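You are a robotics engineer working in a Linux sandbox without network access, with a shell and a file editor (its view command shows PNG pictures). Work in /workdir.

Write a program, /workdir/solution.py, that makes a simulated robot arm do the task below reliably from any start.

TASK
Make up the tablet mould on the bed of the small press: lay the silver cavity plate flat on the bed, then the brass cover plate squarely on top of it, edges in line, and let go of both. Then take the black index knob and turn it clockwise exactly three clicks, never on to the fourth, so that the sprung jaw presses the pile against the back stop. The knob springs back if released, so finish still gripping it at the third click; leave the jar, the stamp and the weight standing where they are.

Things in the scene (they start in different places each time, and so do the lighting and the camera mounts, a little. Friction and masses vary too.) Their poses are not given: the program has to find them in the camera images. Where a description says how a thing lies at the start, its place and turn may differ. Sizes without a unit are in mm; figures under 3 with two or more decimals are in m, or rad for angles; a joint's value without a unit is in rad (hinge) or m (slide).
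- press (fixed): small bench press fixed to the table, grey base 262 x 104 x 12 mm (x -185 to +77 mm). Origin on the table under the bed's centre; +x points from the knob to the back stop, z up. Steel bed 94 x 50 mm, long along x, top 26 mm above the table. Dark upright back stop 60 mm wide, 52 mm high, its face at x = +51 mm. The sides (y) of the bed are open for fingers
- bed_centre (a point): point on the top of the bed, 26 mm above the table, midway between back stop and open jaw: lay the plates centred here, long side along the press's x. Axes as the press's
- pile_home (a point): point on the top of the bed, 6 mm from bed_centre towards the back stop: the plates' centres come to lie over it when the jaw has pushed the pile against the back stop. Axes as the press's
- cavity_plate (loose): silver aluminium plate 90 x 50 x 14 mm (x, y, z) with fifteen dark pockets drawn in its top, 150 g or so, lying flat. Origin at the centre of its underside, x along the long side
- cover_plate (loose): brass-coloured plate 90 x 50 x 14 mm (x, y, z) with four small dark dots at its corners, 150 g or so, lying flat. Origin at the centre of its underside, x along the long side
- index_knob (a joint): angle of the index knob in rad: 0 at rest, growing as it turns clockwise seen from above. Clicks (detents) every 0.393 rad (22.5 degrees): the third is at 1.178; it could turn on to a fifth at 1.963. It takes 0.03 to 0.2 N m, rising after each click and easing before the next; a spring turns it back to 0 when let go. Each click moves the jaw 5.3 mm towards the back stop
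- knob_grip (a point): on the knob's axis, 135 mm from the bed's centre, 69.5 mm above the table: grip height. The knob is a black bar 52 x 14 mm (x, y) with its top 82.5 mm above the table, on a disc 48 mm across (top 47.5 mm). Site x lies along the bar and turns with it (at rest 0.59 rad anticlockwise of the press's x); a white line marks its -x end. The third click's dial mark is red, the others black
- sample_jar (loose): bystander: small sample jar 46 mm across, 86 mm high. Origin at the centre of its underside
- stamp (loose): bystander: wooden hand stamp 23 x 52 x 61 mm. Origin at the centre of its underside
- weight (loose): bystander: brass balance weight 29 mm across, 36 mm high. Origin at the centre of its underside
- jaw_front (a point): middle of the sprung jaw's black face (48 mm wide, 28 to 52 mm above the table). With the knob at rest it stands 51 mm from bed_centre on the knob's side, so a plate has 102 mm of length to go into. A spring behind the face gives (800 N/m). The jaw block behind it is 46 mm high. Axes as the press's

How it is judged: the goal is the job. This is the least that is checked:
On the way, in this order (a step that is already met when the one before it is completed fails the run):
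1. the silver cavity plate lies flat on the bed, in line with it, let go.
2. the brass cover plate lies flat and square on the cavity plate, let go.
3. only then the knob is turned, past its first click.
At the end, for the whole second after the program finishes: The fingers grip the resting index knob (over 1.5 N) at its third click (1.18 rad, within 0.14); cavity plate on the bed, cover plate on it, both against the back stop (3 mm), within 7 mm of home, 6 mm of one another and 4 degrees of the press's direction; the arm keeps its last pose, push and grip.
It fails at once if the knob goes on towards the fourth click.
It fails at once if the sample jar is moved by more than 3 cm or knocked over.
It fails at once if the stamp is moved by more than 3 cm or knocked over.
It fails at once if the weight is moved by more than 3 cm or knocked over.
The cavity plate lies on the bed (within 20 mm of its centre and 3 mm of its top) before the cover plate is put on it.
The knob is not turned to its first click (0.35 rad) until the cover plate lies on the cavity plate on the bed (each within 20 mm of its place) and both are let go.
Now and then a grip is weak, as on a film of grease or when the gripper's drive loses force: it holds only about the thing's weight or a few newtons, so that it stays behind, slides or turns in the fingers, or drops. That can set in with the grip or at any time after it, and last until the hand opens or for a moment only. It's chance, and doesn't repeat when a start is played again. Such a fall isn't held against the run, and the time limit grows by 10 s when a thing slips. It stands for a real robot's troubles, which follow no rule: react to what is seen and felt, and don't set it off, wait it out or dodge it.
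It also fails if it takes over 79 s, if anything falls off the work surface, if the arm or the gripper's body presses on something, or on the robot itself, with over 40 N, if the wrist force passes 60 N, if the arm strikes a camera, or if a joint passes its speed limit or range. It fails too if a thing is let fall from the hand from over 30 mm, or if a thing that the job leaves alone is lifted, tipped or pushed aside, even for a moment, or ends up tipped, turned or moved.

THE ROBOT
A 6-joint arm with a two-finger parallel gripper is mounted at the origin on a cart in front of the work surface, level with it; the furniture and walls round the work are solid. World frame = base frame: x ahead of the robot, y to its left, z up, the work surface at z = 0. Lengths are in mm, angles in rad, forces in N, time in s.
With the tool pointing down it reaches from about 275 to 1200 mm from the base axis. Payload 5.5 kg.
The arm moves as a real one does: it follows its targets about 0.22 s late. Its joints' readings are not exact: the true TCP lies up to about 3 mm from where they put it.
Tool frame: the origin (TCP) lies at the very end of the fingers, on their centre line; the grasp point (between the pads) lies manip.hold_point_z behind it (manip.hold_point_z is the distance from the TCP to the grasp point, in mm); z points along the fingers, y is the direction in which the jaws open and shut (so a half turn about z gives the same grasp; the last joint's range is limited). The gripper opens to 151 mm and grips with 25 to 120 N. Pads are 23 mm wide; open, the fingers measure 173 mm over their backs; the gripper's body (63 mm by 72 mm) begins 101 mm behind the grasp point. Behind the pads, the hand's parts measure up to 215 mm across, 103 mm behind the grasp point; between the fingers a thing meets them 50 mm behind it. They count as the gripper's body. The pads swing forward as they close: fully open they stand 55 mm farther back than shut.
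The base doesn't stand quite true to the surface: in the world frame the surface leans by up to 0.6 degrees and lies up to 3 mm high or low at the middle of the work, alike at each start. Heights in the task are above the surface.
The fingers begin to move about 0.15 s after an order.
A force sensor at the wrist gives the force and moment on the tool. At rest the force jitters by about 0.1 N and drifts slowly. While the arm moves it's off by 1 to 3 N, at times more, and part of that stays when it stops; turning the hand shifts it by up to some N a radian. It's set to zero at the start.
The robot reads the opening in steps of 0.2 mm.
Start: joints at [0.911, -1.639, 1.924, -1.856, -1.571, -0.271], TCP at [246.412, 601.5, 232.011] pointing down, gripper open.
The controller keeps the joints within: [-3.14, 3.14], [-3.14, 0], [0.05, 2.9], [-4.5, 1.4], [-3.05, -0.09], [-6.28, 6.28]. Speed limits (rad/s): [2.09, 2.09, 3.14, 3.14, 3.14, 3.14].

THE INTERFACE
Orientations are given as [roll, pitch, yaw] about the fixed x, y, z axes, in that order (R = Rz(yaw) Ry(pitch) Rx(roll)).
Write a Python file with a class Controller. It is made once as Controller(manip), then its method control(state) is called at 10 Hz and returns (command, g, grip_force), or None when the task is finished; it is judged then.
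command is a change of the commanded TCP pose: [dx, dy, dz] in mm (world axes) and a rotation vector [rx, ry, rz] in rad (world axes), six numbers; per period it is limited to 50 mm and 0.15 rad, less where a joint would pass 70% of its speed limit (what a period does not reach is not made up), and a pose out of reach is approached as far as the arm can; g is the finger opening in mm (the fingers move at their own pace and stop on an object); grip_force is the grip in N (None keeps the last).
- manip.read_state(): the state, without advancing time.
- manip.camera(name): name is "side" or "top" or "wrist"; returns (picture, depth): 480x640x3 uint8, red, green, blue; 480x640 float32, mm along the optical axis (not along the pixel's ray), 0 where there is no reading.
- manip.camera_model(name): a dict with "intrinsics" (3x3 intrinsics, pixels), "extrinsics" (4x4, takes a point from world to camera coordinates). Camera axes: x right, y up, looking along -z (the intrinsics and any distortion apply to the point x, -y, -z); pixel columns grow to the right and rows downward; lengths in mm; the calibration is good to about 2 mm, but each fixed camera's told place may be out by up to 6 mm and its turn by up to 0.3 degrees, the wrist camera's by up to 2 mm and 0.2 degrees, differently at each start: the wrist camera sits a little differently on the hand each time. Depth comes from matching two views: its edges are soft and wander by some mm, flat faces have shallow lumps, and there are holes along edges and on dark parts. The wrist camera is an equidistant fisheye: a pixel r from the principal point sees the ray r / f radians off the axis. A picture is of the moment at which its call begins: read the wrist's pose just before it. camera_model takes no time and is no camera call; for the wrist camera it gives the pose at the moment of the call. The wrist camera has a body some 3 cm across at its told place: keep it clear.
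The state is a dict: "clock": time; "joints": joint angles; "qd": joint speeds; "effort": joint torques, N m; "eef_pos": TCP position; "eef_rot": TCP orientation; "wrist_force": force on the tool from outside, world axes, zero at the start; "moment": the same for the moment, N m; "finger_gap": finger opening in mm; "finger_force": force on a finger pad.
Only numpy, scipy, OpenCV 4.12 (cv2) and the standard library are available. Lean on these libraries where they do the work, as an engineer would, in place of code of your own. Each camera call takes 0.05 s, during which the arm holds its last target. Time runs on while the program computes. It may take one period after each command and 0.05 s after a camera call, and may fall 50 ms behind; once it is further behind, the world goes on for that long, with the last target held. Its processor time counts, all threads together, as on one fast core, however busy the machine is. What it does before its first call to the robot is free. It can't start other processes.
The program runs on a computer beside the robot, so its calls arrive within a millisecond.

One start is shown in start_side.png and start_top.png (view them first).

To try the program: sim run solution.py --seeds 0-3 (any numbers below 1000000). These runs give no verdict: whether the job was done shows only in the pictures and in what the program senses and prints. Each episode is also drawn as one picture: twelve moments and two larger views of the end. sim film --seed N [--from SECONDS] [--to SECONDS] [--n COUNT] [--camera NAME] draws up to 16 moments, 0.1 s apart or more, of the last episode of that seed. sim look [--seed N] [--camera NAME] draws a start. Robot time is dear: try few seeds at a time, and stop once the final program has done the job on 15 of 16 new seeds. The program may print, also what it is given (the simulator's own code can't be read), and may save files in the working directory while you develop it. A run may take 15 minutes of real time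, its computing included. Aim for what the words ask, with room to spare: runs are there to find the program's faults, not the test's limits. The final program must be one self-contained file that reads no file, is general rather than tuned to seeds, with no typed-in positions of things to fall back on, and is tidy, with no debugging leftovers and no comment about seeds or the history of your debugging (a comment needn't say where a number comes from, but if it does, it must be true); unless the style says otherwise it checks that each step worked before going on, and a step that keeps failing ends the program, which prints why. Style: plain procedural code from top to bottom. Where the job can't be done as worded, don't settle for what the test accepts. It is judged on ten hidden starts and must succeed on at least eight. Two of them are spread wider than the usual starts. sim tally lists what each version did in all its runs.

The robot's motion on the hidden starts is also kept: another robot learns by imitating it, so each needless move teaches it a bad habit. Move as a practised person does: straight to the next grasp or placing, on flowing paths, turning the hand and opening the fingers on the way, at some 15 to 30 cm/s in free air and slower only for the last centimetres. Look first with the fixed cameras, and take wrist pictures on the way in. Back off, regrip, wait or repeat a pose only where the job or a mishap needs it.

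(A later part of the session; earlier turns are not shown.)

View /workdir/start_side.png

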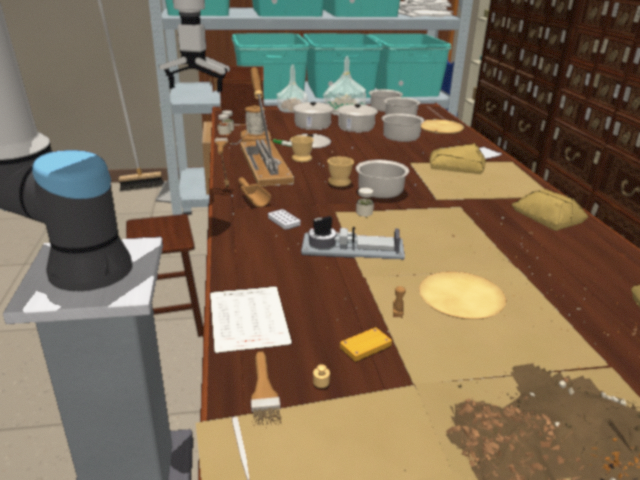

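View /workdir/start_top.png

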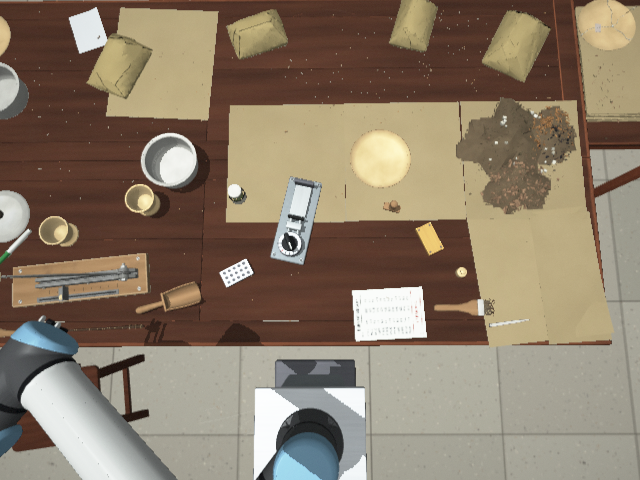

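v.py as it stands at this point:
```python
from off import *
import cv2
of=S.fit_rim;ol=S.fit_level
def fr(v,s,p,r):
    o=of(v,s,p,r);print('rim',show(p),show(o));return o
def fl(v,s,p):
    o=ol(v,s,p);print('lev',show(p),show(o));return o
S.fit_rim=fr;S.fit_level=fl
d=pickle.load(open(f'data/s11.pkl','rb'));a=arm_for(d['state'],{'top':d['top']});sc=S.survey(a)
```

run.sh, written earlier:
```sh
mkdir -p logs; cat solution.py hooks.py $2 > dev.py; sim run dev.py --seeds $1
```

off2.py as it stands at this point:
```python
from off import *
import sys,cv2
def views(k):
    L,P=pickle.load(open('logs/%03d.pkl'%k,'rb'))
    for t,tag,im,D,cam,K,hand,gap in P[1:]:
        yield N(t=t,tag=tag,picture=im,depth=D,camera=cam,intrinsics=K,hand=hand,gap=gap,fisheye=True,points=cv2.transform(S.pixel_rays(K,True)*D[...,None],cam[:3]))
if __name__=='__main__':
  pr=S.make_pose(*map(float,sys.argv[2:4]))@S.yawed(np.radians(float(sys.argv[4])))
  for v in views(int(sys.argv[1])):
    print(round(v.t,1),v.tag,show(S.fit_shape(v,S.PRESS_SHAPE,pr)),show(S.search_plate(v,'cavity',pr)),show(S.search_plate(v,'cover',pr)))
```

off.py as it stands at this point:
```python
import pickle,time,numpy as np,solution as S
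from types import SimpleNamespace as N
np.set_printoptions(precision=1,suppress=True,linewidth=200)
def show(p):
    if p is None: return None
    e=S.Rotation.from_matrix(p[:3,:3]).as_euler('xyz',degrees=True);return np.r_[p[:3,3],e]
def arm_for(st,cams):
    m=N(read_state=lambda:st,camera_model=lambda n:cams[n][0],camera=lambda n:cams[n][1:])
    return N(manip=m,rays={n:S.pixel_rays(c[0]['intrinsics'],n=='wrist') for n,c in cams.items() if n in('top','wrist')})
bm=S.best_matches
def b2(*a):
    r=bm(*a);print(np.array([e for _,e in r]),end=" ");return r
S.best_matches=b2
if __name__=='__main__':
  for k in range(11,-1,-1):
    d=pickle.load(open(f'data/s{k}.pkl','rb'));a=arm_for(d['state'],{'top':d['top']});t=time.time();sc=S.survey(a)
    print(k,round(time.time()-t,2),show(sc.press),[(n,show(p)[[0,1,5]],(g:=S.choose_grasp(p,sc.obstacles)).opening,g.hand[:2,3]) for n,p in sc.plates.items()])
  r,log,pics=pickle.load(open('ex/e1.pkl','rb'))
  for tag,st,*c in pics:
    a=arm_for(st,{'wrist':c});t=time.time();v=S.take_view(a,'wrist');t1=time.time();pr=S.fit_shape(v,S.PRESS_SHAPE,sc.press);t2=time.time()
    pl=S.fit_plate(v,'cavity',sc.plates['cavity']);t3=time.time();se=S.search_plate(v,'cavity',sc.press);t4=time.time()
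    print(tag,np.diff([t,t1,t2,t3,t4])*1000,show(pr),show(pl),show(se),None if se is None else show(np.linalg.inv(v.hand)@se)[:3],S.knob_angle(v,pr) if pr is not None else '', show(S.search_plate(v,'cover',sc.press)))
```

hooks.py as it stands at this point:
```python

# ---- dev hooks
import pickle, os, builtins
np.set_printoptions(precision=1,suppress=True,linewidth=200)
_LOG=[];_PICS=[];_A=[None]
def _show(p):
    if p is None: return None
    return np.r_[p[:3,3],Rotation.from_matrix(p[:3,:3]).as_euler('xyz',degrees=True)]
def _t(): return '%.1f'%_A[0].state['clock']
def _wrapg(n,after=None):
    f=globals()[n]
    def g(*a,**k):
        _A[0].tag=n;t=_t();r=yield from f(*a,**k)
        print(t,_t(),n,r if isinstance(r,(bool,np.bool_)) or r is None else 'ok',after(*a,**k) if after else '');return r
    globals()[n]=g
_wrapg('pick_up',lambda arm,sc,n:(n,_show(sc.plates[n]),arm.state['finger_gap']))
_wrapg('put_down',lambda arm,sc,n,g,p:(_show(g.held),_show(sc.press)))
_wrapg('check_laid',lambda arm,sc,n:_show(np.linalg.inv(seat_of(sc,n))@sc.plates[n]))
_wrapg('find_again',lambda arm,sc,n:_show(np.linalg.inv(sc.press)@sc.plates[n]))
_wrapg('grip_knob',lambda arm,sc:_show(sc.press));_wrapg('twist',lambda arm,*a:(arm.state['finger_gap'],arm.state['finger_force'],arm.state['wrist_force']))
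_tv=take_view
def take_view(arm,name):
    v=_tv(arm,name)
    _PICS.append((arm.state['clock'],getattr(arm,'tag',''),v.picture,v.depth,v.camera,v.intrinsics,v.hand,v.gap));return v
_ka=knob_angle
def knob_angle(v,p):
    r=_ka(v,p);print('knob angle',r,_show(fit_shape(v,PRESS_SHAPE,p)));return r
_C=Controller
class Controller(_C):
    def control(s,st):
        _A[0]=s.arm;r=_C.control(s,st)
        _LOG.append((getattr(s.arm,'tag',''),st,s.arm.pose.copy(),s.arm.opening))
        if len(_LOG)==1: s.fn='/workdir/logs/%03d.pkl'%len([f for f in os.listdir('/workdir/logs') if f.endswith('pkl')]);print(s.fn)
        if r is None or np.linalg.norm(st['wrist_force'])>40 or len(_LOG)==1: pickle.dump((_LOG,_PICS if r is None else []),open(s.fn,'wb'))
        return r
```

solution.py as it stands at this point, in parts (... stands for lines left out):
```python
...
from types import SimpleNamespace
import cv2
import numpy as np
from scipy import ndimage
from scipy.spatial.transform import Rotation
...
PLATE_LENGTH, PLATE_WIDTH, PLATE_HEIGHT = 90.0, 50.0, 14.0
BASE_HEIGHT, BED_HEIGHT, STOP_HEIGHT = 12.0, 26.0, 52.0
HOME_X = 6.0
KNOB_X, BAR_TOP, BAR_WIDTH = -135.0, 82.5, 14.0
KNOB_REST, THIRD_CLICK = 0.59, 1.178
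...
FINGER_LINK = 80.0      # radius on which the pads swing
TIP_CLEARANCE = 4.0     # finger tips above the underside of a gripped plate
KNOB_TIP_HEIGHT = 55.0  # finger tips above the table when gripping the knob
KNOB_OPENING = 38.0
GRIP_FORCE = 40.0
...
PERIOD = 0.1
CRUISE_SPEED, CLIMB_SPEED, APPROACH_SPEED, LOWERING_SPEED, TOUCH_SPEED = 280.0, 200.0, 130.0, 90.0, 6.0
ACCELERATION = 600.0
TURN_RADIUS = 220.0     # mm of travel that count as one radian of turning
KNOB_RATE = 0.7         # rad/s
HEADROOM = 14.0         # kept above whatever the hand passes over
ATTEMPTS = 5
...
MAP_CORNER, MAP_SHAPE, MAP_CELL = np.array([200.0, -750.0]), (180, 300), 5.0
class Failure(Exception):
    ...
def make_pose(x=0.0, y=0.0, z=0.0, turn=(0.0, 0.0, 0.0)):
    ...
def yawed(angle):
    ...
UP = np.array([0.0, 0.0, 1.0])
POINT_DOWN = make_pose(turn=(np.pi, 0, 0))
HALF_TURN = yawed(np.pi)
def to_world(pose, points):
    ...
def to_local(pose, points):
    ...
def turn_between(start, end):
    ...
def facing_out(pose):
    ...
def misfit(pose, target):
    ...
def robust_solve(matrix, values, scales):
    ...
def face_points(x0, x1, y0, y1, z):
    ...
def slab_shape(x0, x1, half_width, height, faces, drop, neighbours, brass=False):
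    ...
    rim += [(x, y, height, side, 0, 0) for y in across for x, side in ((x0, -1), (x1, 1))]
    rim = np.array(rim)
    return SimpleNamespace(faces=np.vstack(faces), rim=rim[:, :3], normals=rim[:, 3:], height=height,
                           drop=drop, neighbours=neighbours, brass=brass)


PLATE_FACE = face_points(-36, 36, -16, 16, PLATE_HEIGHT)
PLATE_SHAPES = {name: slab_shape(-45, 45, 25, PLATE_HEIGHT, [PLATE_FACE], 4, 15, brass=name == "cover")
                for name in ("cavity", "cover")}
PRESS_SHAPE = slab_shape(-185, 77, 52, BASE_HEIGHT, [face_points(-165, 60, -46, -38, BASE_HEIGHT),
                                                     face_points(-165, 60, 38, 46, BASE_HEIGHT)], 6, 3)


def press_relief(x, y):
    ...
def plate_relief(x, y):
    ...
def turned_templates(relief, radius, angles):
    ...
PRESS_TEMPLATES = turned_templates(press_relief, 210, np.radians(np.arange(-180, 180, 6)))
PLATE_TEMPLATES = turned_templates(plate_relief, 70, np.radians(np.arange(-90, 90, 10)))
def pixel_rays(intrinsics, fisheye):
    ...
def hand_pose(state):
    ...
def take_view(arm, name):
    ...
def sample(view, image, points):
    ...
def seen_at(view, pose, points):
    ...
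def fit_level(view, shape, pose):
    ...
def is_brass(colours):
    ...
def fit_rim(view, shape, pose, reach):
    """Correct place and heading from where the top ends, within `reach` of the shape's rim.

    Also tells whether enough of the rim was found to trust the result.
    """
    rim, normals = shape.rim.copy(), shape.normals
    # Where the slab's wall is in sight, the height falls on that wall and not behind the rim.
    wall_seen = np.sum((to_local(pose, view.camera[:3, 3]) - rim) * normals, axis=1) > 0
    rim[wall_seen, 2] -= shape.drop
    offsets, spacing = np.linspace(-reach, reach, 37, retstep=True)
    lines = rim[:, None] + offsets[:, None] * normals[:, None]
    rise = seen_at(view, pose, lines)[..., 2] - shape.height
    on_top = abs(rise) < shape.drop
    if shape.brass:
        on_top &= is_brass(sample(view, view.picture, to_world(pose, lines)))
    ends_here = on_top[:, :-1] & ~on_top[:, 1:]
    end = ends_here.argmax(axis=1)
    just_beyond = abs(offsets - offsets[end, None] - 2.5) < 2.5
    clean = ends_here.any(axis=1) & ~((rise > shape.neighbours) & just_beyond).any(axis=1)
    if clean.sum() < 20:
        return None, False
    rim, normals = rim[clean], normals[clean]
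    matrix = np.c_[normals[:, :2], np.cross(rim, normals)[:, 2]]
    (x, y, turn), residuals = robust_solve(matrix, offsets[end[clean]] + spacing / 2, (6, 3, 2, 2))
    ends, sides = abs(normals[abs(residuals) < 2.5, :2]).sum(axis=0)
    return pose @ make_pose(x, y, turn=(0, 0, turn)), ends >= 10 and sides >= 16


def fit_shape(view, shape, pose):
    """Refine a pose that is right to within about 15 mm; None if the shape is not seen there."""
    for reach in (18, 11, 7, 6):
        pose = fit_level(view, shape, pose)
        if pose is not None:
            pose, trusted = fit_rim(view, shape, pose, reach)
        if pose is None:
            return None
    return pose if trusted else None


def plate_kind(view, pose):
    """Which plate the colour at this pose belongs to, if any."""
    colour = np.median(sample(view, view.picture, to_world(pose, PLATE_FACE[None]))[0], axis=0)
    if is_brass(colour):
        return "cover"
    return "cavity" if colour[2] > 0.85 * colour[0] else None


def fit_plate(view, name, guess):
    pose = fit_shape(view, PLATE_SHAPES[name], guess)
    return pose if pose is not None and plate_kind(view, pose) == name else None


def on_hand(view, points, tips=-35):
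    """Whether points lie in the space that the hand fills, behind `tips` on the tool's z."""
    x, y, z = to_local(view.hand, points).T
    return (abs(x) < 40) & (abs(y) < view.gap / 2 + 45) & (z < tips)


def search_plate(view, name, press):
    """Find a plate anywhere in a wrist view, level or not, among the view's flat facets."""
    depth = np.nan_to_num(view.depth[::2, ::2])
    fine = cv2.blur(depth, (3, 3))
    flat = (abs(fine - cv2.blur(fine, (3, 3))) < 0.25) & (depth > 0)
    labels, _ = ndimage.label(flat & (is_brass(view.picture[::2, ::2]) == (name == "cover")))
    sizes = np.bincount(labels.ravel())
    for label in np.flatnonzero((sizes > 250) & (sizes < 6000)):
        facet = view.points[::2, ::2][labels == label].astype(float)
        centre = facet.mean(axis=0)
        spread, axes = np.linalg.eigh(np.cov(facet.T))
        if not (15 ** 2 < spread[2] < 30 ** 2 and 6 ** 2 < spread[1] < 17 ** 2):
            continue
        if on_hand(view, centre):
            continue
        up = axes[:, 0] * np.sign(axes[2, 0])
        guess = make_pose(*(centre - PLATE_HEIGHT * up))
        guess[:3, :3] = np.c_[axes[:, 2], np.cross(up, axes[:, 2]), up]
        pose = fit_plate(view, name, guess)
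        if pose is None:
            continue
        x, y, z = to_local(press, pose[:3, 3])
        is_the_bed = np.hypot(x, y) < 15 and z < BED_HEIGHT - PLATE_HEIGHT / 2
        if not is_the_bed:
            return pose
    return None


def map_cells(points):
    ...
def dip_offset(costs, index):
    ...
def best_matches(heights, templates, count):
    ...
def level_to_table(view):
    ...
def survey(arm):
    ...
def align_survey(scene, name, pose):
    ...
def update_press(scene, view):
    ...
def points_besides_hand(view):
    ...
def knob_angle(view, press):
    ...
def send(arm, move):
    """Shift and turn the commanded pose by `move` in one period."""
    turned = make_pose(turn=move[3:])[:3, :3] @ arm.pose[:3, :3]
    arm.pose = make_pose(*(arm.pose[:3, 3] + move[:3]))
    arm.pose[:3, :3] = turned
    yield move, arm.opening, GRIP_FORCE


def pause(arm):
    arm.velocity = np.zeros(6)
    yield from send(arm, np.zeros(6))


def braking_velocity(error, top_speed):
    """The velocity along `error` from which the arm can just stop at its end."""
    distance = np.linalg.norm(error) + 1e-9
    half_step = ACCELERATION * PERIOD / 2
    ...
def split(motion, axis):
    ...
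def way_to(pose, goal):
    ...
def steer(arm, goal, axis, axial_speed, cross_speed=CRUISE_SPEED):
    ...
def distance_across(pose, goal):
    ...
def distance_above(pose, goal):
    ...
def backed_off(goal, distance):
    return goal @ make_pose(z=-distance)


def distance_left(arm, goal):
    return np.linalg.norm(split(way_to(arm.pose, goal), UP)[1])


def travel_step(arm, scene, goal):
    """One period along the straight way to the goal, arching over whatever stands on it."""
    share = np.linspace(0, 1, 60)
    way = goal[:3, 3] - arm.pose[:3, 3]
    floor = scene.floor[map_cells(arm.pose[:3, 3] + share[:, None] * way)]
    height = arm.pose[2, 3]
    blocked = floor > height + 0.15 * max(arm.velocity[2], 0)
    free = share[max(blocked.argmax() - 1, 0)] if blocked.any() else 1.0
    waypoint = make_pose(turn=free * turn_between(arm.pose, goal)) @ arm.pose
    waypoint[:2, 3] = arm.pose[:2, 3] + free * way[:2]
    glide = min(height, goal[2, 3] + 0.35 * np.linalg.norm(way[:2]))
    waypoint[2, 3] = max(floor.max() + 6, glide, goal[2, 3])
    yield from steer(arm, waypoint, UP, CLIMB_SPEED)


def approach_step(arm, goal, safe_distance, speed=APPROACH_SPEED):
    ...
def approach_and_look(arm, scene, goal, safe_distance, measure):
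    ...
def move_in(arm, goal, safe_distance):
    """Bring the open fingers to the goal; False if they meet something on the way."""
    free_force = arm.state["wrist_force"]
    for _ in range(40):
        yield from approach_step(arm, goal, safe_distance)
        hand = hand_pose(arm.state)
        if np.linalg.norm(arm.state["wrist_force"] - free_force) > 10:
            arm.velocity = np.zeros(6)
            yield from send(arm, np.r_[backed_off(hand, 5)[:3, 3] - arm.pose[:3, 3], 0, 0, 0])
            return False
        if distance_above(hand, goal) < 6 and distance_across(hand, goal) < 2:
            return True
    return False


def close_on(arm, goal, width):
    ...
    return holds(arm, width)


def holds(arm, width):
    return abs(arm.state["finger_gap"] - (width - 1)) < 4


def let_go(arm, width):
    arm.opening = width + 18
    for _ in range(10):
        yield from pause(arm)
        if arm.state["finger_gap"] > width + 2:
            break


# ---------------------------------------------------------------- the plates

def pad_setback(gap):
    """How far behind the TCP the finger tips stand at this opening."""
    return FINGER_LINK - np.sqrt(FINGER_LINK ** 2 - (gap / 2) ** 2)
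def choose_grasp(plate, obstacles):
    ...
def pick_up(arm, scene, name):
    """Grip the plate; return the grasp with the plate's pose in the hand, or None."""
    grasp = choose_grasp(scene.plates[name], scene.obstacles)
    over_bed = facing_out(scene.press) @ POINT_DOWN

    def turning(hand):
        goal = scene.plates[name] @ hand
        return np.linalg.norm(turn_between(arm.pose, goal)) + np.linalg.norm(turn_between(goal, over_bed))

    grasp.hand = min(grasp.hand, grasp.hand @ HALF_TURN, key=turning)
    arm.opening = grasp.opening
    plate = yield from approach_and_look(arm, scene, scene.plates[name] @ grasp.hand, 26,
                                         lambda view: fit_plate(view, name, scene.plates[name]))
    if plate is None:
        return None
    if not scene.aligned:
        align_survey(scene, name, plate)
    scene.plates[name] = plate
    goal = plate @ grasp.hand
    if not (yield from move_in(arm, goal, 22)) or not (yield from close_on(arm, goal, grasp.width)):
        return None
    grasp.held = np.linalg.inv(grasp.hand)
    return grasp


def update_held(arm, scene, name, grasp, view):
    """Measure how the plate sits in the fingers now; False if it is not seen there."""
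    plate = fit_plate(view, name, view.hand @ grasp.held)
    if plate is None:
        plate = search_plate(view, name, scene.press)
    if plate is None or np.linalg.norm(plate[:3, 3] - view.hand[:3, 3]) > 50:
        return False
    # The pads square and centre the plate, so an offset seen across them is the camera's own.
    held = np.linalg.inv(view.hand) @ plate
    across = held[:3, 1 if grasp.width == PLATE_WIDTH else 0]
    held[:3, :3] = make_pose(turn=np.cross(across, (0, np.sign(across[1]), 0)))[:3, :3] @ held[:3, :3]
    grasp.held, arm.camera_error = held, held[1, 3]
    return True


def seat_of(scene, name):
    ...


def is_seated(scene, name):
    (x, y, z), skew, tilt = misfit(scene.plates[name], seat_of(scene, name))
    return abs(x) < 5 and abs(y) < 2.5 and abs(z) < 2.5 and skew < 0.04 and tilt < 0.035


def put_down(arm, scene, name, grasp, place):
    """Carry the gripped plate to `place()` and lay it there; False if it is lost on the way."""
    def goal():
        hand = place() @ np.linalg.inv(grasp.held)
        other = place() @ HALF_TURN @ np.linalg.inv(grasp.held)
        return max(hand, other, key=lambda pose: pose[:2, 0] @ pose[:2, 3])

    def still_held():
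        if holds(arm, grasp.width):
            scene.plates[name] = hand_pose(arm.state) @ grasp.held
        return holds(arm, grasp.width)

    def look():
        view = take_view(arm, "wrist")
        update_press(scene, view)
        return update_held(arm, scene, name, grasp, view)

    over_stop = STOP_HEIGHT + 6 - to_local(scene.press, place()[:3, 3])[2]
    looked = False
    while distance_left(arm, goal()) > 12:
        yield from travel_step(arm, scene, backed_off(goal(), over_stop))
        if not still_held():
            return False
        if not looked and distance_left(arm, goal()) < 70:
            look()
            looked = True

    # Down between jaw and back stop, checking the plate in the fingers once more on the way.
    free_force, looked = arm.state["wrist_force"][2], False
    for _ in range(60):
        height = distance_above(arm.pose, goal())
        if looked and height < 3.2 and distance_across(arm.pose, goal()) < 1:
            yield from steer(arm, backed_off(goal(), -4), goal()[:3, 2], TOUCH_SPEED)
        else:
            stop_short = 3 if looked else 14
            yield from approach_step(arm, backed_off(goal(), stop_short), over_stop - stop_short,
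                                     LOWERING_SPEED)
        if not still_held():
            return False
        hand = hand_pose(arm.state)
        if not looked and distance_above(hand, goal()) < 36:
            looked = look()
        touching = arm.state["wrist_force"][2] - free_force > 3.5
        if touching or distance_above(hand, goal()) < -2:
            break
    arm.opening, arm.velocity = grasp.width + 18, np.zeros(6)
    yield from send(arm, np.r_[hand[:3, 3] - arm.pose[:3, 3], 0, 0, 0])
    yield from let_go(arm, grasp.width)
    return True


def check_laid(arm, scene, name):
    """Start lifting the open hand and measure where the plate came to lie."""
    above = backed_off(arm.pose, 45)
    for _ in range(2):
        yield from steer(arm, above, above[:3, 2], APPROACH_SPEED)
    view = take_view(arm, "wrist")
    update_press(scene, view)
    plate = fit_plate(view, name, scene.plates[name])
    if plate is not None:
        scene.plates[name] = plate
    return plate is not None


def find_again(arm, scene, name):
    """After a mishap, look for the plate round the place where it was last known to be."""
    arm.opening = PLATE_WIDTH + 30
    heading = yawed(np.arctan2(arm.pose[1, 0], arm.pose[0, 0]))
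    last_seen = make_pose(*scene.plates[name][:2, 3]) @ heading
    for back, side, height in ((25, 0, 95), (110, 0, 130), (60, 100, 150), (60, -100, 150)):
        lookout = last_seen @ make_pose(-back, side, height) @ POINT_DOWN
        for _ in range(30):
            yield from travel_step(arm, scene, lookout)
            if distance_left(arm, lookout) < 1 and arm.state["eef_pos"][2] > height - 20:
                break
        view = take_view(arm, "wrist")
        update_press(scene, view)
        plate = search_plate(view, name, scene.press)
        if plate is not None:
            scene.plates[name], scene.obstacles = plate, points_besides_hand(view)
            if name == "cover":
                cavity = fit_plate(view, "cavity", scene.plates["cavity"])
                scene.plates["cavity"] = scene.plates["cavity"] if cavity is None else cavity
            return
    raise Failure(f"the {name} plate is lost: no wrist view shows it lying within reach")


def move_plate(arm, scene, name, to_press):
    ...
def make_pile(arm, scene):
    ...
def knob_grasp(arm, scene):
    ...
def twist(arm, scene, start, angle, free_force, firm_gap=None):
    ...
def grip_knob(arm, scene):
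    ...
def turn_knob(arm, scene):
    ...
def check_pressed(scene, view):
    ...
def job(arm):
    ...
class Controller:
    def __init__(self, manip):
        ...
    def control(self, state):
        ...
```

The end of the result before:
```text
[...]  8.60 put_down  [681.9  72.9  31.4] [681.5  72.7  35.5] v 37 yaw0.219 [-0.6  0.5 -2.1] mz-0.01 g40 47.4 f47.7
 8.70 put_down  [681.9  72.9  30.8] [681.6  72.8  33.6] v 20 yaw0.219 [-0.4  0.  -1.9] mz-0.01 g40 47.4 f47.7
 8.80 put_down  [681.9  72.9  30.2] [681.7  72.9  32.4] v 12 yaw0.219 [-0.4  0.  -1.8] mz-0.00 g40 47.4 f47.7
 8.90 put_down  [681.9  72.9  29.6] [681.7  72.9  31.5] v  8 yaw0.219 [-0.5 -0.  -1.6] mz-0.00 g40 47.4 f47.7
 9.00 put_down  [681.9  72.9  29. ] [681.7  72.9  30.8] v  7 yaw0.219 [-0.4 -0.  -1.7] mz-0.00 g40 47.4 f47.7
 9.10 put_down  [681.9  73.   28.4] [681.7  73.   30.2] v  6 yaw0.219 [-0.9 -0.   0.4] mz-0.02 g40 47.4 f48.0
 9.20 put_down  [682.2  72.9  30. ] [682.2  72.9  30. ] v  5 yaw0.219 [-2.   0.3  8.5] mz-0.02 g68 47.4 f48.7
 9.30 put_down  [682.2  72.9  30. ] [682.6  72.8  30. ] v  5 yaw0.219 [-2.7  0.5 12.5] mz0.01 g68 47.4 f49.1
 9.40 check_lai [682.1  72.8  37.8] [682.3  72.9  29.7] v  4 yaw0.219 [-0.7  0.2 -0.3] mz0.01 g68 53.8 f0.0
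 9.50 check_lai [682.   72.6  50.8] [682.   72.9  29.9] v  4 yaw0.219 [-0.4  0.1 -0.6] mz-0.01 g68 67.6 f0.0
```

```bash
cd /workdir; cat > v.py <<'E'
from off2 import *
v=list(views(1))[0];p=S.search_plate(v,'cavity',S.make_pose(630,-66))
x,y=np.meshgrid(np.arange(-45,45,.25),np.arange(-25,25,.25));im=S.sample(v,v.picture,S.to_world(p,np.dstack([x,y,x*0+14])))[...,1]
bh=cv2.morphologyEx(im,cv2.MORPH_CLOSE,np.ones((55,55)));m=(im<.68*bh).astype('u1')
n,l,st,c=cv2.connectedComponentsWithStats(m);print(np.c_[c*.25-[45,25],np.sqrt(st[:,4]/np.pi)*.25][st[:,4]>300])
E
python3 v.py
```

```text
[[ -0.5  -0.2  33.1]
 [-31.4 -15.7   4.7]
 [-15.5 -16.    4.1]
 [  0.7 -15.7   4.9]
 [ 16.7 -15.8   4.8]
 [ 32.8 -15.9   4.8]
 [-31.3  -0.2   4.7]
 [-15.3  -0.2   4.7]
 [  2.6  -1.4   3.4]
 [ 16.8  -0.3   4.9]
 [ 32.8  -0.3   4.8]
 [-31.3  15.3   4.7]
 [-15.2  15.3   4.8]
 [ 16.9  15.2   4.8]
 [ 32.9  15.2   4.8]
 [  0.7  15.6   4.5]]
```

```bash
cd /workdir; python3 - <<'E'
s=open('solution.py').read()
def rep(a,b):
    global s
    assert s.count(a)==1,(s.count(a),a)
    s=s.replace(a,b)
rep('''    just_beyond = abs(offsets - offsets[end, None] - 2.5) < 2.5
    clean = ends_here.any(axis=1) & ~((rise > shape.neighbours) & just_beyond).any(axis=1)''','''    close_by = abs(offsets - offsets[end, None]) < 5
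    clean = ends_here.any(axis=1) & ~((rise > shape.neighbours) & close_by).any(axis=1)''')
rep('''PLATE_SHAPES =''','''POCKETS = np.array([(x, y, PLATE_HEIGHT) for x in (-32, -16, 0, 16, 32) for y in (-15.5, 0, 15.5)])
PLATE_SHAPES =''')
rep('''def fit_plate(view, name, guess):
    pose = fit_shape(view, PLATE_SHAPES[name], guess)
    return pose if pose is not None and plate_kind(view, pose) == name else None
''','''def shows_pockets(view, pose):
    """Tells the cavity plate, face up, from the bare bed and from its own underside."""
    pockets, lands = sample(view, view.picture, to_world(pose, np.array([POCKETS, POCKETS + (8, 0, 0)])))
    return np.median(pockets[:, 1] / (lands[:, 1] + 1.0)) < 0.8


def fit_plate(view, name, guess):
    pose = fit_shape(view, PLATE_SHAPES[name], guess)
    if pose is None or plate_kind(view, pose) != name:
        return None
    return pose if name == "cover" or shows_pockets(view, pose) else None
''')
rep('''        if pose is None:
            continue
        x, y, z = to_local(press, pose[:3, 3])
        is_the_bed = np.hypot(x, y) < 15 and z < BED_HEIGHT - PLATE_HEIGHT / 2
        if not is_the_bed:
            return pose''','''        if pose is not None:
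            return pose''')
s=s.replace("search_plate(view, name, press)","search_plate(view, name)").replace("search_plate(view, name, scene.press)","search_plate(view, name)")
s=s.replace("update_held(arm, scene, name","update_held(arm, name")

rep('''def travel_step(arm, scene, goal):
    """One period along the straight way to the goal, arching over whatever stands on it."""''','''def travel_step(arm, scene, goal, hang=0.0):
    """One period along the straight way to the goal, arching over whatever stands on it.

    `hang` is how far a load reaches below the TCP.
    """''')
rep("floor = scene.floor[map_cells(arm.pose[:3, 3] + share[:, None] * way)]","floor = scene.floor[map_cells(arm.pose[:3, 3] + share[:, None] * way)] + hang")

a=s.index("def put_down");b=s.index("def check_laid")
s=s[:a]+'''def hand_over(place, grasp):
    """The hand pose that lays the gripped plate at `place`, with the camera away from the robot."""
    return max((pose @ np.linalg.inv(grasp.held) for pose in (place, place @ HALF_TURN)),
               key=lambda hand: hand[:2, 0] @ hand[:2, 3])


def watch_grip(arm, scene, name, grasp, look):
    """False once the plate is gone. Looks when asked to, or when the pad force betrays a slip."""
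    if not holds(arm, grasp.width):
        return False
    force = arm.state["finger_force"]
    if force > 0:
        scene.plates[name] = hand_pose(arm.state) @ grasp.held
    slipping = abs(force - grasp.force) > 3 or force < 0.7 * GRIP_FORCE
    grasp.force = force
    if look or slipping:
        view = take_view(arm, "wrist")
        update_press(scene, view)
        update_held(arm, name, grasp, view)
    return True


def put_down(arm, scene, name, grasp, place):
    """Carry the gripped plate to `place()` and lay it there; False if it is lost on the way."""
    over_stop = STOP_HEIGHT + 6 - to_local(scene.press, place()[:3, 3])[2]
    goal, looked = hand_over(place(), grasp), False
    while distance_left(arm, goal) > 12:
        hang = max(0.0, to_world(grasp.held, PLATE_CORNERS)[:, 2].max())
        yield from travel_step(arm, scene, make_pose(z=over_stop) @ goal, hang)
        look = not looked and distance_left(arm, goal) < 70
        if not watch_grip(arm, scene, name, grasp, look):
            return False
        goal, looked = hand_over(place(), grasp), looked or look

    # Down between jaw and back stop, with a last look on the way and the last millimetres by feel.
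    free_force, looked = arm.state["wrist_force"][2], False
    for _ in range(50):
        off_line = distance_left(arm, goal)
        if arm.pose[2, 3] - goal[2, 3] < 3.2 and off_line < 1:
            yield from steer(arm, make_pose(z=-4) @ goal, UP, TOUCH_SPEED)
        else:
            clearance = np.clip(12 * (off_line - 1), 3 if looked else 14, over_stop)
            yield from steer(arm, make_pose(z=clearance) @ goal, UP, LOWERING_SPEED)
        height = arm.state["eef_pos"][2] - goal[2, 3]
        if arm.state["wrist_force"][2] - free_force > 3.5 or height < -2:
            break
        look = not looked and height < 36
        if not watch_grip(arm, scene, name, grasp, look):
            return False
        goal, looked = hand_over(place(), grasp), looked or look
    scene.plates[name] = hand_pose(arm.state) @ grasp.held
    yield from let_go(arm, grasp.width)
    return True


'''+s[b:]
rep('''def let_go(arm, width):
    arm.opening = width + 18
    for _ in range(10):
        yield from pause(arm)
        if arm.state["finger_gap"] > width + 2:
            break
''','''def let_go(arm, width):
    arm.opening = width + 18
    yield from halt(arm)
    for _ in range(10):
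        if arm.state["finger_gap"] > width + 2:
            break
        yield from send(arm, np.zeros(6))
''')
rep('''def pause(arm):
    arm.velocity = np.zeros(6)
    yield from send(arm, np.zeros(6))
''','''def halt(arm):
    """Take the command back to where the hand really is, so that it presses no further."""
    arm.velocity = np.zeros(6)
    yield from send(arm, np.r_[arm.state["eef_pos"] - arm.pose[:3, 3], 0, 0, 0])
''')
rep('''            arm.velocity = np.zeros(6)
            yield from send(arm, np.r_[backed_off(hand, 5)[:3, 3] - arm.pose[:3, 3], 0, 0, 0])
''','''            yield from halt(arm)
''')
rep('''    grasp.held = np.linalg.inv(grasp.hand)
''','''    grasp.held, grasp.force = np.linalg.inv(grasp.hand), arm.state["finger_force"]
''')
rep("POCKETS =","PLATE_CORNERS = np.array([(x, y, 0.0) for x in (-45, 45) for y in (-25, 25)])\nPOCKETS =")
a=s.index("def update_held");b=s.index("    # The pads square")
s=s[:a]+'''def update_held(arm, name, grasp, view):
    """Measure how the plate sits in the fingers now, if it is seen there."""
    plate = fit_plate(view, name, view.hand @ grasp.held)
    if plate is None:
        plate = search_plate(view, name)
    if plate is None:
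        return
    held = np.linalg.inv(view.hand) @ plate
    if abs(held[0, 3]) > 40 or abs(held[1, 3]) > 5 or abs(held[2, 3]) > 14 or held[2, 2] > -0.8:
        return
'''+s[b:]
rep('''    held = np.linalg.inv(view.hand) @ plate
    across''','''    across''')
rep('''    grasp.held, arm.camera_error = held, held[1, 3]
    return True
''','''    grasp.held, arm.camera_error = held, held[1, 3]
''')
rep("((25, 0, 95), (110","((0, 0, 85), (110")
rep('''if distance_left(arm, lookout) < 1 and arm.state["eef_pos"][2] > height - 20:''','''opened = arm.state["finger_gap"] > PLATE_WIDTH + 15
            if opened and distance_left(arm, lookout) < 1 and arm.state["eef_pos"][2] > height - 25:''')
rep("arm.opening = PLATE_WIDTH + 30","arm.opening = PLATE_WIDTH + 22")
open('solution.py','w').write(s)
E
sed -i "s/,'cavity',pr)/,'cavity')/;s/,'cover',pr)/,'cover')/" off2.py; sed -i "s/,'cavity',sc.press)/,'cavity')/;s/,'cover',sc.press)/,'cover')/" off.py
python3 off2.py 1 636 -65 -12.6;python3 off2.py 5 681 75 12
sed -i "s#'/workdir/logs/%03d.pkl'%len(\[f for f in os.listdir('/workdir/logs') if f.endswith('pkl')\])#'/workdir/logs/%03d.pkl'%(100+int.from_bytes(os.urandom(4))%9900)#" hooks.py
cat > inj.py <<'E'

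_C2=Controller
_rng=np.random.default_rng(int.from_bytes(os.urandom(4)))
_INJ=dict(name=_rng.choice(['cavity','cover']),d=_rng.uniform(10,110),n=0,cur=None)
_pd=put_down
def put_down(arm,sc,n,g,p):
    _INJ['cur']=(n,sc);r=yield from _pd(arm,sc,n,g,p);_INJ['cur']=None;return r
class Controller(_C2):
    def control(s,st):
        r=_C2.control(s,st);I=_INJ
        if r is not None and I['cur'] and I['cur'][0]==I['name'] and I['n']<1 and np.linalg.norm(st['eef_pos'][:2]-I['cur'][1].press[:2,3])<I['d']:
            I['n']+=1;print('INJECT',I['name'],round(I['d']),_t());return r[0],51.5,r[2]
        return r
E
bash run.sh 20-25 inj.py
```

```text
4.3 pick_up None [ 498.7 -332.5   -1.9   -0.6    0.6  -96.2] None
7.2 put_down [630.6 -68.2  -0.4   0.6   0.3 -14. ] [ 599.9 -133.4   70.3    0.    -0.1 -168.4] None
8.1 put_down [630.4 -67.   -0.8   0.7   0.2 -13.9] [630.3 -69.4  54.9  -0.2  -0.3 165.9] [ 571.1  254.8    3.2   -0.7   -0.3 -178.6]
9.5 check_laid [630.4 -67.   -0.8   0.7   0.2 -14.2] [630.6 -67.3  25.2  -0.7  -0.2 166.1] [ 571.1  253.9    3.1    0.     0.  -177.8]
11.1 pick_up [628.9 -67.9  -2.   -1.3   0.3 -14.4] None [ 568.3  254.3    0.5   -0.5   -0.3 -179.8]
13.4 put_down [629.3 -65.8  -1.8   0.6   0.3 -14.7] [629.3 -66.8  24.3  -0.7  -0.2 166. ] [609.6  47.3  71.4  -0.8   0.  171.1]
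13.9 put_down [630.3 -65.7  -1.    0.8   0.3 -14.6] None [626.3 -43.3  71.7  -0.7  -0.3 167.3]
15.6 check_laid [630.3 -66.7  -0.8   0.8   0.3 -14.3] None [630.7 -67.6  39.2  -0.7  -0.  166.6]
16.7 grip_knob [631.1 -67.6  -1.1   0.6   0.2 -14.2] None [629.7 -68.4  38.9  -0.9  -0.2 166.5]
20.1 twist None None [636.1 -70.1  39.6  -0.6   0.1 165.5]
4.5 pick_up None [ 528.2 -389.4   -2.5   -0.7    0.4 -147.3] None
7.5 put_down [681.8  74.    0.1   0.6  -0.   12.9] [ 646.8  -33.5   62.    -0.1   -0.8 -162.5] [525.2 212.1   1.8  -0.5  -0.8 117.5]
8.1 put_down [681.5  75.1  -0.5   0.6   0.1  12.7] [ 678.1   62.3   60.3   -0.6   -0.1 -167. ] [524.5 212.    1.3   0.1  -0.6 117.9]
9.6 check_laid [681.3  75.1  -0.6   0.6   0.1  12.6] [ 681.9   74.6   25.5   -0.4   -0.  -167.5] [524.3 212.4   1.2  -0.4  -0.6 117.9]
11.2 pick_up [684.8  75.4  -1.2   0.3  -0.1  12.6] None [525.4 211.7   0.   -0.3  -0.4 117.8]
13.7 put_down [681.3  76.2  -1.1   0.7   0.1  12.2] [ 681.8   75.6   25.1   -0.7    0.1 -167.8] [632.  121.5  66.2  -0.3  -0.4 167.7]
14.2 put_down [681.3  76.   -0.6   0.5   0.1  12.3] None [ 671.7   84.4   65.9   -0.6   -0.2 -172.6]
15.6 check_laid [681.2  75.1  -0.6   0.5   0.1  12.4] None [ 681.9   74.4   39.4   -0.4    0.  -167.7]
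16.6 grip_knob [681.7  74.1  -0.6   0.5   0.1  12.6] None [ 680.4   72.8   39.4   -0.6   -0.1 -167.3]
20.0 twist None None [ 688.9   75.    39.8   -0.6    0.2 -167.8]
seed 20: ran (22.57 s, 0.42 s of it while the program computed)
 peaks (forces smoothed over 0.04 s; joint_speed as a share of its limit): {'wrist_N': 16.26, 'joint_speed': 0.32}
 /workdir/logs/3574.pkl
 0.0 3.6 pick_up ok ('cavity', ([481.6, 188.3, 1. , 0.4, -0.1, 64.9]), 48.192)
 INJECT cavity 62 5.3
 3.6 5.6 put_down False (([ 0.1, -0.5, 4.1, 180. , 0.2, -0. ]), ([608.1, -68. , -0.5, 0.6, 0.3, -0.3]))
 the cavity plate was missed or slipped; looking for it
 5.6 6.1 find_again None [ -22.1 129.1 0.1 -0.3 0. -176.6]
 6.1 7.9 pick_up ok ('cavity', ([ 584.1, 63.4, 0.6, -0.8, -0.2, -177.9]), 48.0)
 7.9 10.3 put_down True (([ -19.7, -0.7, 1. , -180. , -0.2, -180. ]), ([608.6, -68.4, -0.1, 0.6, 0.5, -0.3]))
 10.3 10.5 check_laid True [ -0.6 0.4 -0. 0.2 0.2 179.7]
 10.5 13.3 pick_up ok ('cover', ([ 588.3, -222.9, -1. , 0. , 0.8, -89.1]), 48.0)
 13.3 16.6 put_down True (([ 0.9, -0.8, 0.7, 180. , 0.3, 0. ]), ([608.8, -69.4, -0.1, 0.6, 0.1, 0.5]))
 16.6 16.8 check_laid True [-0. -0.1 -0. 0.2 -0. 0.1]
 16.8 18.5 grip_knob None [609.8 -69.6 -0.2 0.5 0.2 0.3]
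 18.9 21.2 twist True (12.096, 40.914398431777954, ([ 0.3, -3.9, -0.5]))
 knob angle 1.1809064326180505 None
 done: knob held at the third click, pile off home by -0.9, -0.5 mm
seed 21: ran (24.11 s, 0.41 s of it while the program computed)
 peaks (forces smoothed over 0.04 s; joint_speed as a share of its limit): {'wrist_N': 19.96, 'joint_speed': 0.38}
 /workdir/logs/5633.pkl
 0.0 3.8 pick_up ok ('cavity', ([587.5, 300.5, -0.3, 0.3, 0.2, -6.3]), 48.0)
 3.8 7.1 put_down True (([ 0.5, -0.6, 0.6, 180. , 0. , 0. ]), ([669.9, -41.4, -1.3, 0.5, 0.4, -12.4]))
 7.1 7.3 check_laid True [-0.1 0.2 0.1 -0.1 -0.2 -0.1]
 7.3 10.3 pick_up ok ('cover', ([ 539.2, -330. , -2.5, -0.1, -0.6, 63.5]), 48.192)
 INJECT cover 73 12.2
 10.3 12.5 put_down False (([ 0.3, -0.9, 4.1, -180. , -0.1, 0. ]), ([670.3, -41.8, -1.3, 0.5, 0.1, -12.7]))
 the cover plate was missed or slipped; looking for it
 12.5 12.9 find_again None [ -1. -21.4 40.3 0.2 0.1 -178. ]
 12.9 14.2 pick_up ok ('cover', ([664.3, -63.1, 38.7, -0.5, -0.3, 169.4]), 48.192)
 14.2 14.8 put_down False (([ 0.2, -0.6, 6.6, -180. , -0.7, 180. ]), ([669.9, -41.8, -1.3, 0.6, 0.1, -12.6]))
 the cover plate was missed or slipped; looking for it
 14.8 15.2 find_again None [ -0.9 -19.5 40.1 -0.1 -0.1 -177.5]
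 15.2 16.4 pick_up ok ('cover', ([664.8, -61.1, 38.6, -0.5, -0. , 169.7]), 48.192)
 16.4 18.2 put_down True (([ 0.4, -0.6, 0.5, 180. , 0.1, 180. ]), ([669.7, -42. , -1.4, 0.3, 0.2, -12.1]))
 18.2 18.4 check_laid True [ -0.2 -0.2 0.1 0. 0. -180. ]
 18.4 20.1 grip_knob None [670.9 -42.3 -1.4 0.5 0.1 -12.2]
 20.5 22.8 twist True (12.288, 41.09938144683838, ([-3.8, -4.2, 1.9]))
 knob angle 1.1818542895369188 None
 done: knob held at the third click, pile off home by -0.8, -1.1 mm
seed 22: ran (26.48 s, 0.38 s of it while the program computed)
 peaks (forces smoothed over 0.04 s; joint_speed as a share of its limit): {'wrist_N': 18.29, 'joint_speed': 0.29}
 /workdir/logs/5407.pkl
 0.0 3.7 pick_up ok ('cavity', ([495.2, 206.5, -0.6, 0.4, -0.5, 85.6]), 48.192)
 INJECT cavity 52 5.5
 3.7 5.8 put_down False (([ -0. , -0.3, 5.1, 180. , -0.1, -0. ]), ([691.2, 26.2, -1.6, 0.6, 0.1, 3.5]))
 the cavity plate was missed or slipped; looking for it
 5.8 6.4 find_again None [ -14.7 17.7 40. 0.3 -18.3 -171.5]
 6.4 8.1 pick_up ok ('cavity', ([ 675.2, 42. , 38.6, -0.5, -18.3, -166.5]), 48.192)
 8.1 8.6 put_down False (([ 3.9, -0.4, 12.8, -180. , 0. , 180. ]), ([690.7, 26.2, -1.2, 0.4, 0.2, 3.5]))
 the cavity plate was missed or slipped; looking for it
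 8.6 9.0 find_again None [ -14.8 18.2 40.1 0.3 -18.4 -170.8]
 9.0 10.7 pick_up ok ('cavity', ([ 675.2, 42.7, 38.5, -0.1, -18.3, -166.8]), 48.192)
 10.7 13.2 put_down True (([-10.5, -0.2, 0.8, 180. , -0.2, 180. ]), ([691.4, 25.7, -1.5, 0.5, 0.1, 4. ]))
 13.2 13.4 check_laid True [ 0.2 0.1 0. -0.5 -0. -179.1]
 13.4 16.7 pick_up ok ('cover', ([ 377.3, -341.9, -2.6, 0.5, 0.1, -20.3]), 48.192)
 16.7 20.5 put_down True (([ -0.3, -0.5, 7.7, -180. , -0.8, 0. ]), ([691.8, 25. , -1.5, 0.6, 0. , 4.2]))
 20.5 20.7 check_laid True [ 0.5 -0.2 0. 0. 0. 0.2]
 20.7 22.4 grip_knob None [693. 25.1 -1.3 0.5 0. 4.2]
 22.8 25.1 twist True (12.288, 40.23756444454193, ([ 0.7, -0.1, -2.4]))
 knob angle 1.16372529295223 None
 done: knob held at the third click, pile off home by -1.3, -1.0 mm
seed 23: ran (21.97 s, 0.42 s of it while the program computed)
 peaks (forces smoothed over 0.04 s; joint_speed as a share of its limit): {'wrist_N': 53.11, 'joint_speed': 0.31}
 /workdir/logs/8931.pkl
 0.0 5.4 pick_up ok ('cavity', ([ 542.7, -270.5, 0.7, 0.7, 0.3, -16.4]), 48.0)
 5.4 5.8 put_down False (([ 0.4, -0.5, 1. , 180. , 0.1, 0. ]), ([634.9, 12.3, 3.7, 1.1, -0.1, -12. ]))
 the cavity plate was missed or slipped; looking for it
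 5.8 6.2 find_again None [ -31.7 -296. 0.2 -0.1 -0. 175.9]
 6.2 7.7 pick_up ok ('cavity', ([ 542.3, -269.6, 0.9, -0.5, -0.4, 164.1]), 48.0)
 7.7 10.9 put_down True (([ 1.1, -0.5, 1.2, 180. , -0.3, -180. ]), ([628.7, 15.5, 1.9, 0.3, 0.3, -11.2]))
 10.9 11.1 check_laid True [ -0.3 -0.5 -0. 0. 0.1 -179.7]
 11.1 13.6 pick_up ok ('cover', ([535.8, 293.7, 2.7, 0.4, 0.3, -9.5]), 48.0)
 INJECT cover 18 15.4
 13.6 16.0 put_down True (([ -0. , -0.2, 4. , 180. , -0. , 0. ]), ([628.6, 16. , 1.8, 0.4, 0.4, -11.7]))
 16.0 16.2 check_laid True [ 0.7 0.8 -0.1 0. -0.2 -0.1]
 16.2 17.9 grip_knob None [630.6 14.8 1.8 0.3 0.3 -11.5]
 18.3 20.6 twist True (12.096, 41.26544415950775, ([-3.5, -4.9, 1.9]))
 knob angle 1.1667008999205377 None
 done: knob held at the third click, pile off home by -2.2, -0.5 mm
seed 24: ran (31.02 s, 0.38 s of it while the program computed)
 peaks (forces smoothed over 0.04 s; joint_speed as a share of its limit): {'wrist_N': 18.47, 'joint_speed': 0.4}
 /workdir/logs/2572.pkl
 0.0 5.3 pick_up ok ('cavity', ([ 547.9, -248.4, -2.8, 0.7, 0. , -24.1]), 48.192)
 5.3 8.4 put_down True (([ 0.4, -2.3, 0.8, -180. , -0. , -0. ]), ([605.4, -6.1, -1.7, 0.6, 0.2, -0. ]))
 8.4 8.6 check_laid True [ 0.5 -0.1 0.2 0.1 -0.1 0.6]
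 8.6 11.3 pick_up ok ('cover', ([528.5, 278.5, -0.8, 0.5, 0.2, -5.9]), 48.192)
 INJECT cover 97 12.6
 11.3 13.0 put_down False (([ 0.6, -2.2, 4. , 180. , 0.1, 0. ]), ([604.8, -5.1, -2. , 0.6, -0. , -0. ]))
 the cover plate was missed or slipped; looking for it
 13.0 13.6 find_again None [ 4.4 87.7 -0. 0.5 -0.2 178.5]
 13.6 16.4 pick_up ok ('cover', ([604.9, 81.5, -1.5, -0.5, -0.3, 178.4]), 88.70400000000001)
 16.4 19.2 put_down True (([ -0.6, -2.3, -8.9, 179.9, -0. , -90. ]), ([604.6, -5.2, -2.1, 0.7, 0. , 0. ]))
 19.2 19.4 check_laid True [ -83.7 283.9 -42.4 -0. -0.4 -178.8]
 19.4 22.1 pick_up ok ('cover', ([535.1, 281. , -0.8, -0.6, -0.2, 179.4]), 48.192)
 22.1 25.0 put_down True (([ 0.3, -2.4, 0.8, -180. , -0.2, 180. ]), ([605.2, -4.9, -1.9, 0.7, 0.1, -0.9]))
 25.0 25.2 check_laid True [ -0.4 -0.1 0. 0. 0.1 179.9]
 25.2 27.0 grip_knob None [605.1 -5.8 -1.6 0.6 0.1 -0.1]
 27.4 29.7 twist True (12.288, 42.40835130214691, ([-3.9, -5.5, 4.9]))
 knob angle 1.1521702633055746 None
 done: knob held at the third click, pile off home by 1.1, -2.4 mm
seed 25: ran (25.82 s, 0.37 s of it while the program computed)
 peaks (forces smoothed over 0.04 s; joint_speed as a share of its limit): {'wrist_N': 34.85, 'joint_speed': 0.43}
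 /workdir/logs/384.pkl
 0.0 5.1 pick_up ok ('cavity', ([ 535.1, -245.8, -1.3, 0.1, 0.6, -62. ]), 48.0)
 5.1 5.4 put_down False (([ -0.2, -2.3, 2.4, 180. , 0.2, -180. ]), ([611.1, -85.4, -1.3, 0. , 0. , -5.7]))
 the cavity plate was missed or slipped; looking for it
 5.4 5.8 find_again None [ -61.5 -168.4 0.1 -0.2 -0.4 123.8]
 5.8 7.3 pick_up ok ('cavity', ([ 533.1, -246.7, -1.2, -0.3, -0.5, 118.1]), 48.0)
 INJECT cavity 15 9.8
 7.3 10.2 put_down False (([ -10. , -2.4, 1.1, -180. , 0.1, 0. ]), ([611.6, -74.4, -0.7, 0.6, 0. , -3.9]))
 the cavity plate was missed or slipped; looking for it
 10.2 10.8 find_again None [ 2.1 3.1 26. 0. -0.1 -170.1]
 10.8 12.2 pick_up ok ('cavity', ([ 613.7, -71.2, 25.4, -0.5, 0.1, -174.5]), 48.0)
 12.2 14.4 put_down True (([ -0.7, -2.3, 1.1, -180. , 0. , -180. ]), ([611.7, -73.9, -0.7, 0.7, -0. , -4.5]))
 14.4 14.6 check_laid True [ 0.6 0.2 -0. 0.1 0.1 179.6]
 14.6 17.1 pick_up ok ('cover', ([481. , 154.5, 0.5, 0.6, 0.1, -13.5]), 48.0)
 17.1 19.9 put_down True (([ 0.2, -2.1, 1. , 180. , 0.1, 0. ]), ([611.4, -73.3, -0.9, 0.7, 0. , -4.6]))
 19.9 20.1 check_laid True [ 0.1 -0.2 -0.1 -0.1 -0.2 0. ]
 20.1 21.8 grip_knob None [612.2 -75. -0.4 0.6 0.1 -4. ]
 22.2 24.5 twist True (12.096, 40.91596484184265, ([-0.3, -1.2, -0.2]))
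 knob angle 1.1511712791302884 None
 done: knob held at the third click, pile off home by 0.6, -0.8 mm
seed 20 drawn, picture: /workdir/pics/film_29_20.png
seed 21 drawn, picture: /workdir/pics/film_29_21.png
seed 22 drawn, picture: /workdir/pics/film_29_22.png
seed 23 drawn, picture: /workdir/pics/film_29_23.png
seed 24 drawn, picture: /workdir/pics/film_29_24.png
seed 25 drawn, picture: /workdir/pics/film_29_25.png
6 run
```

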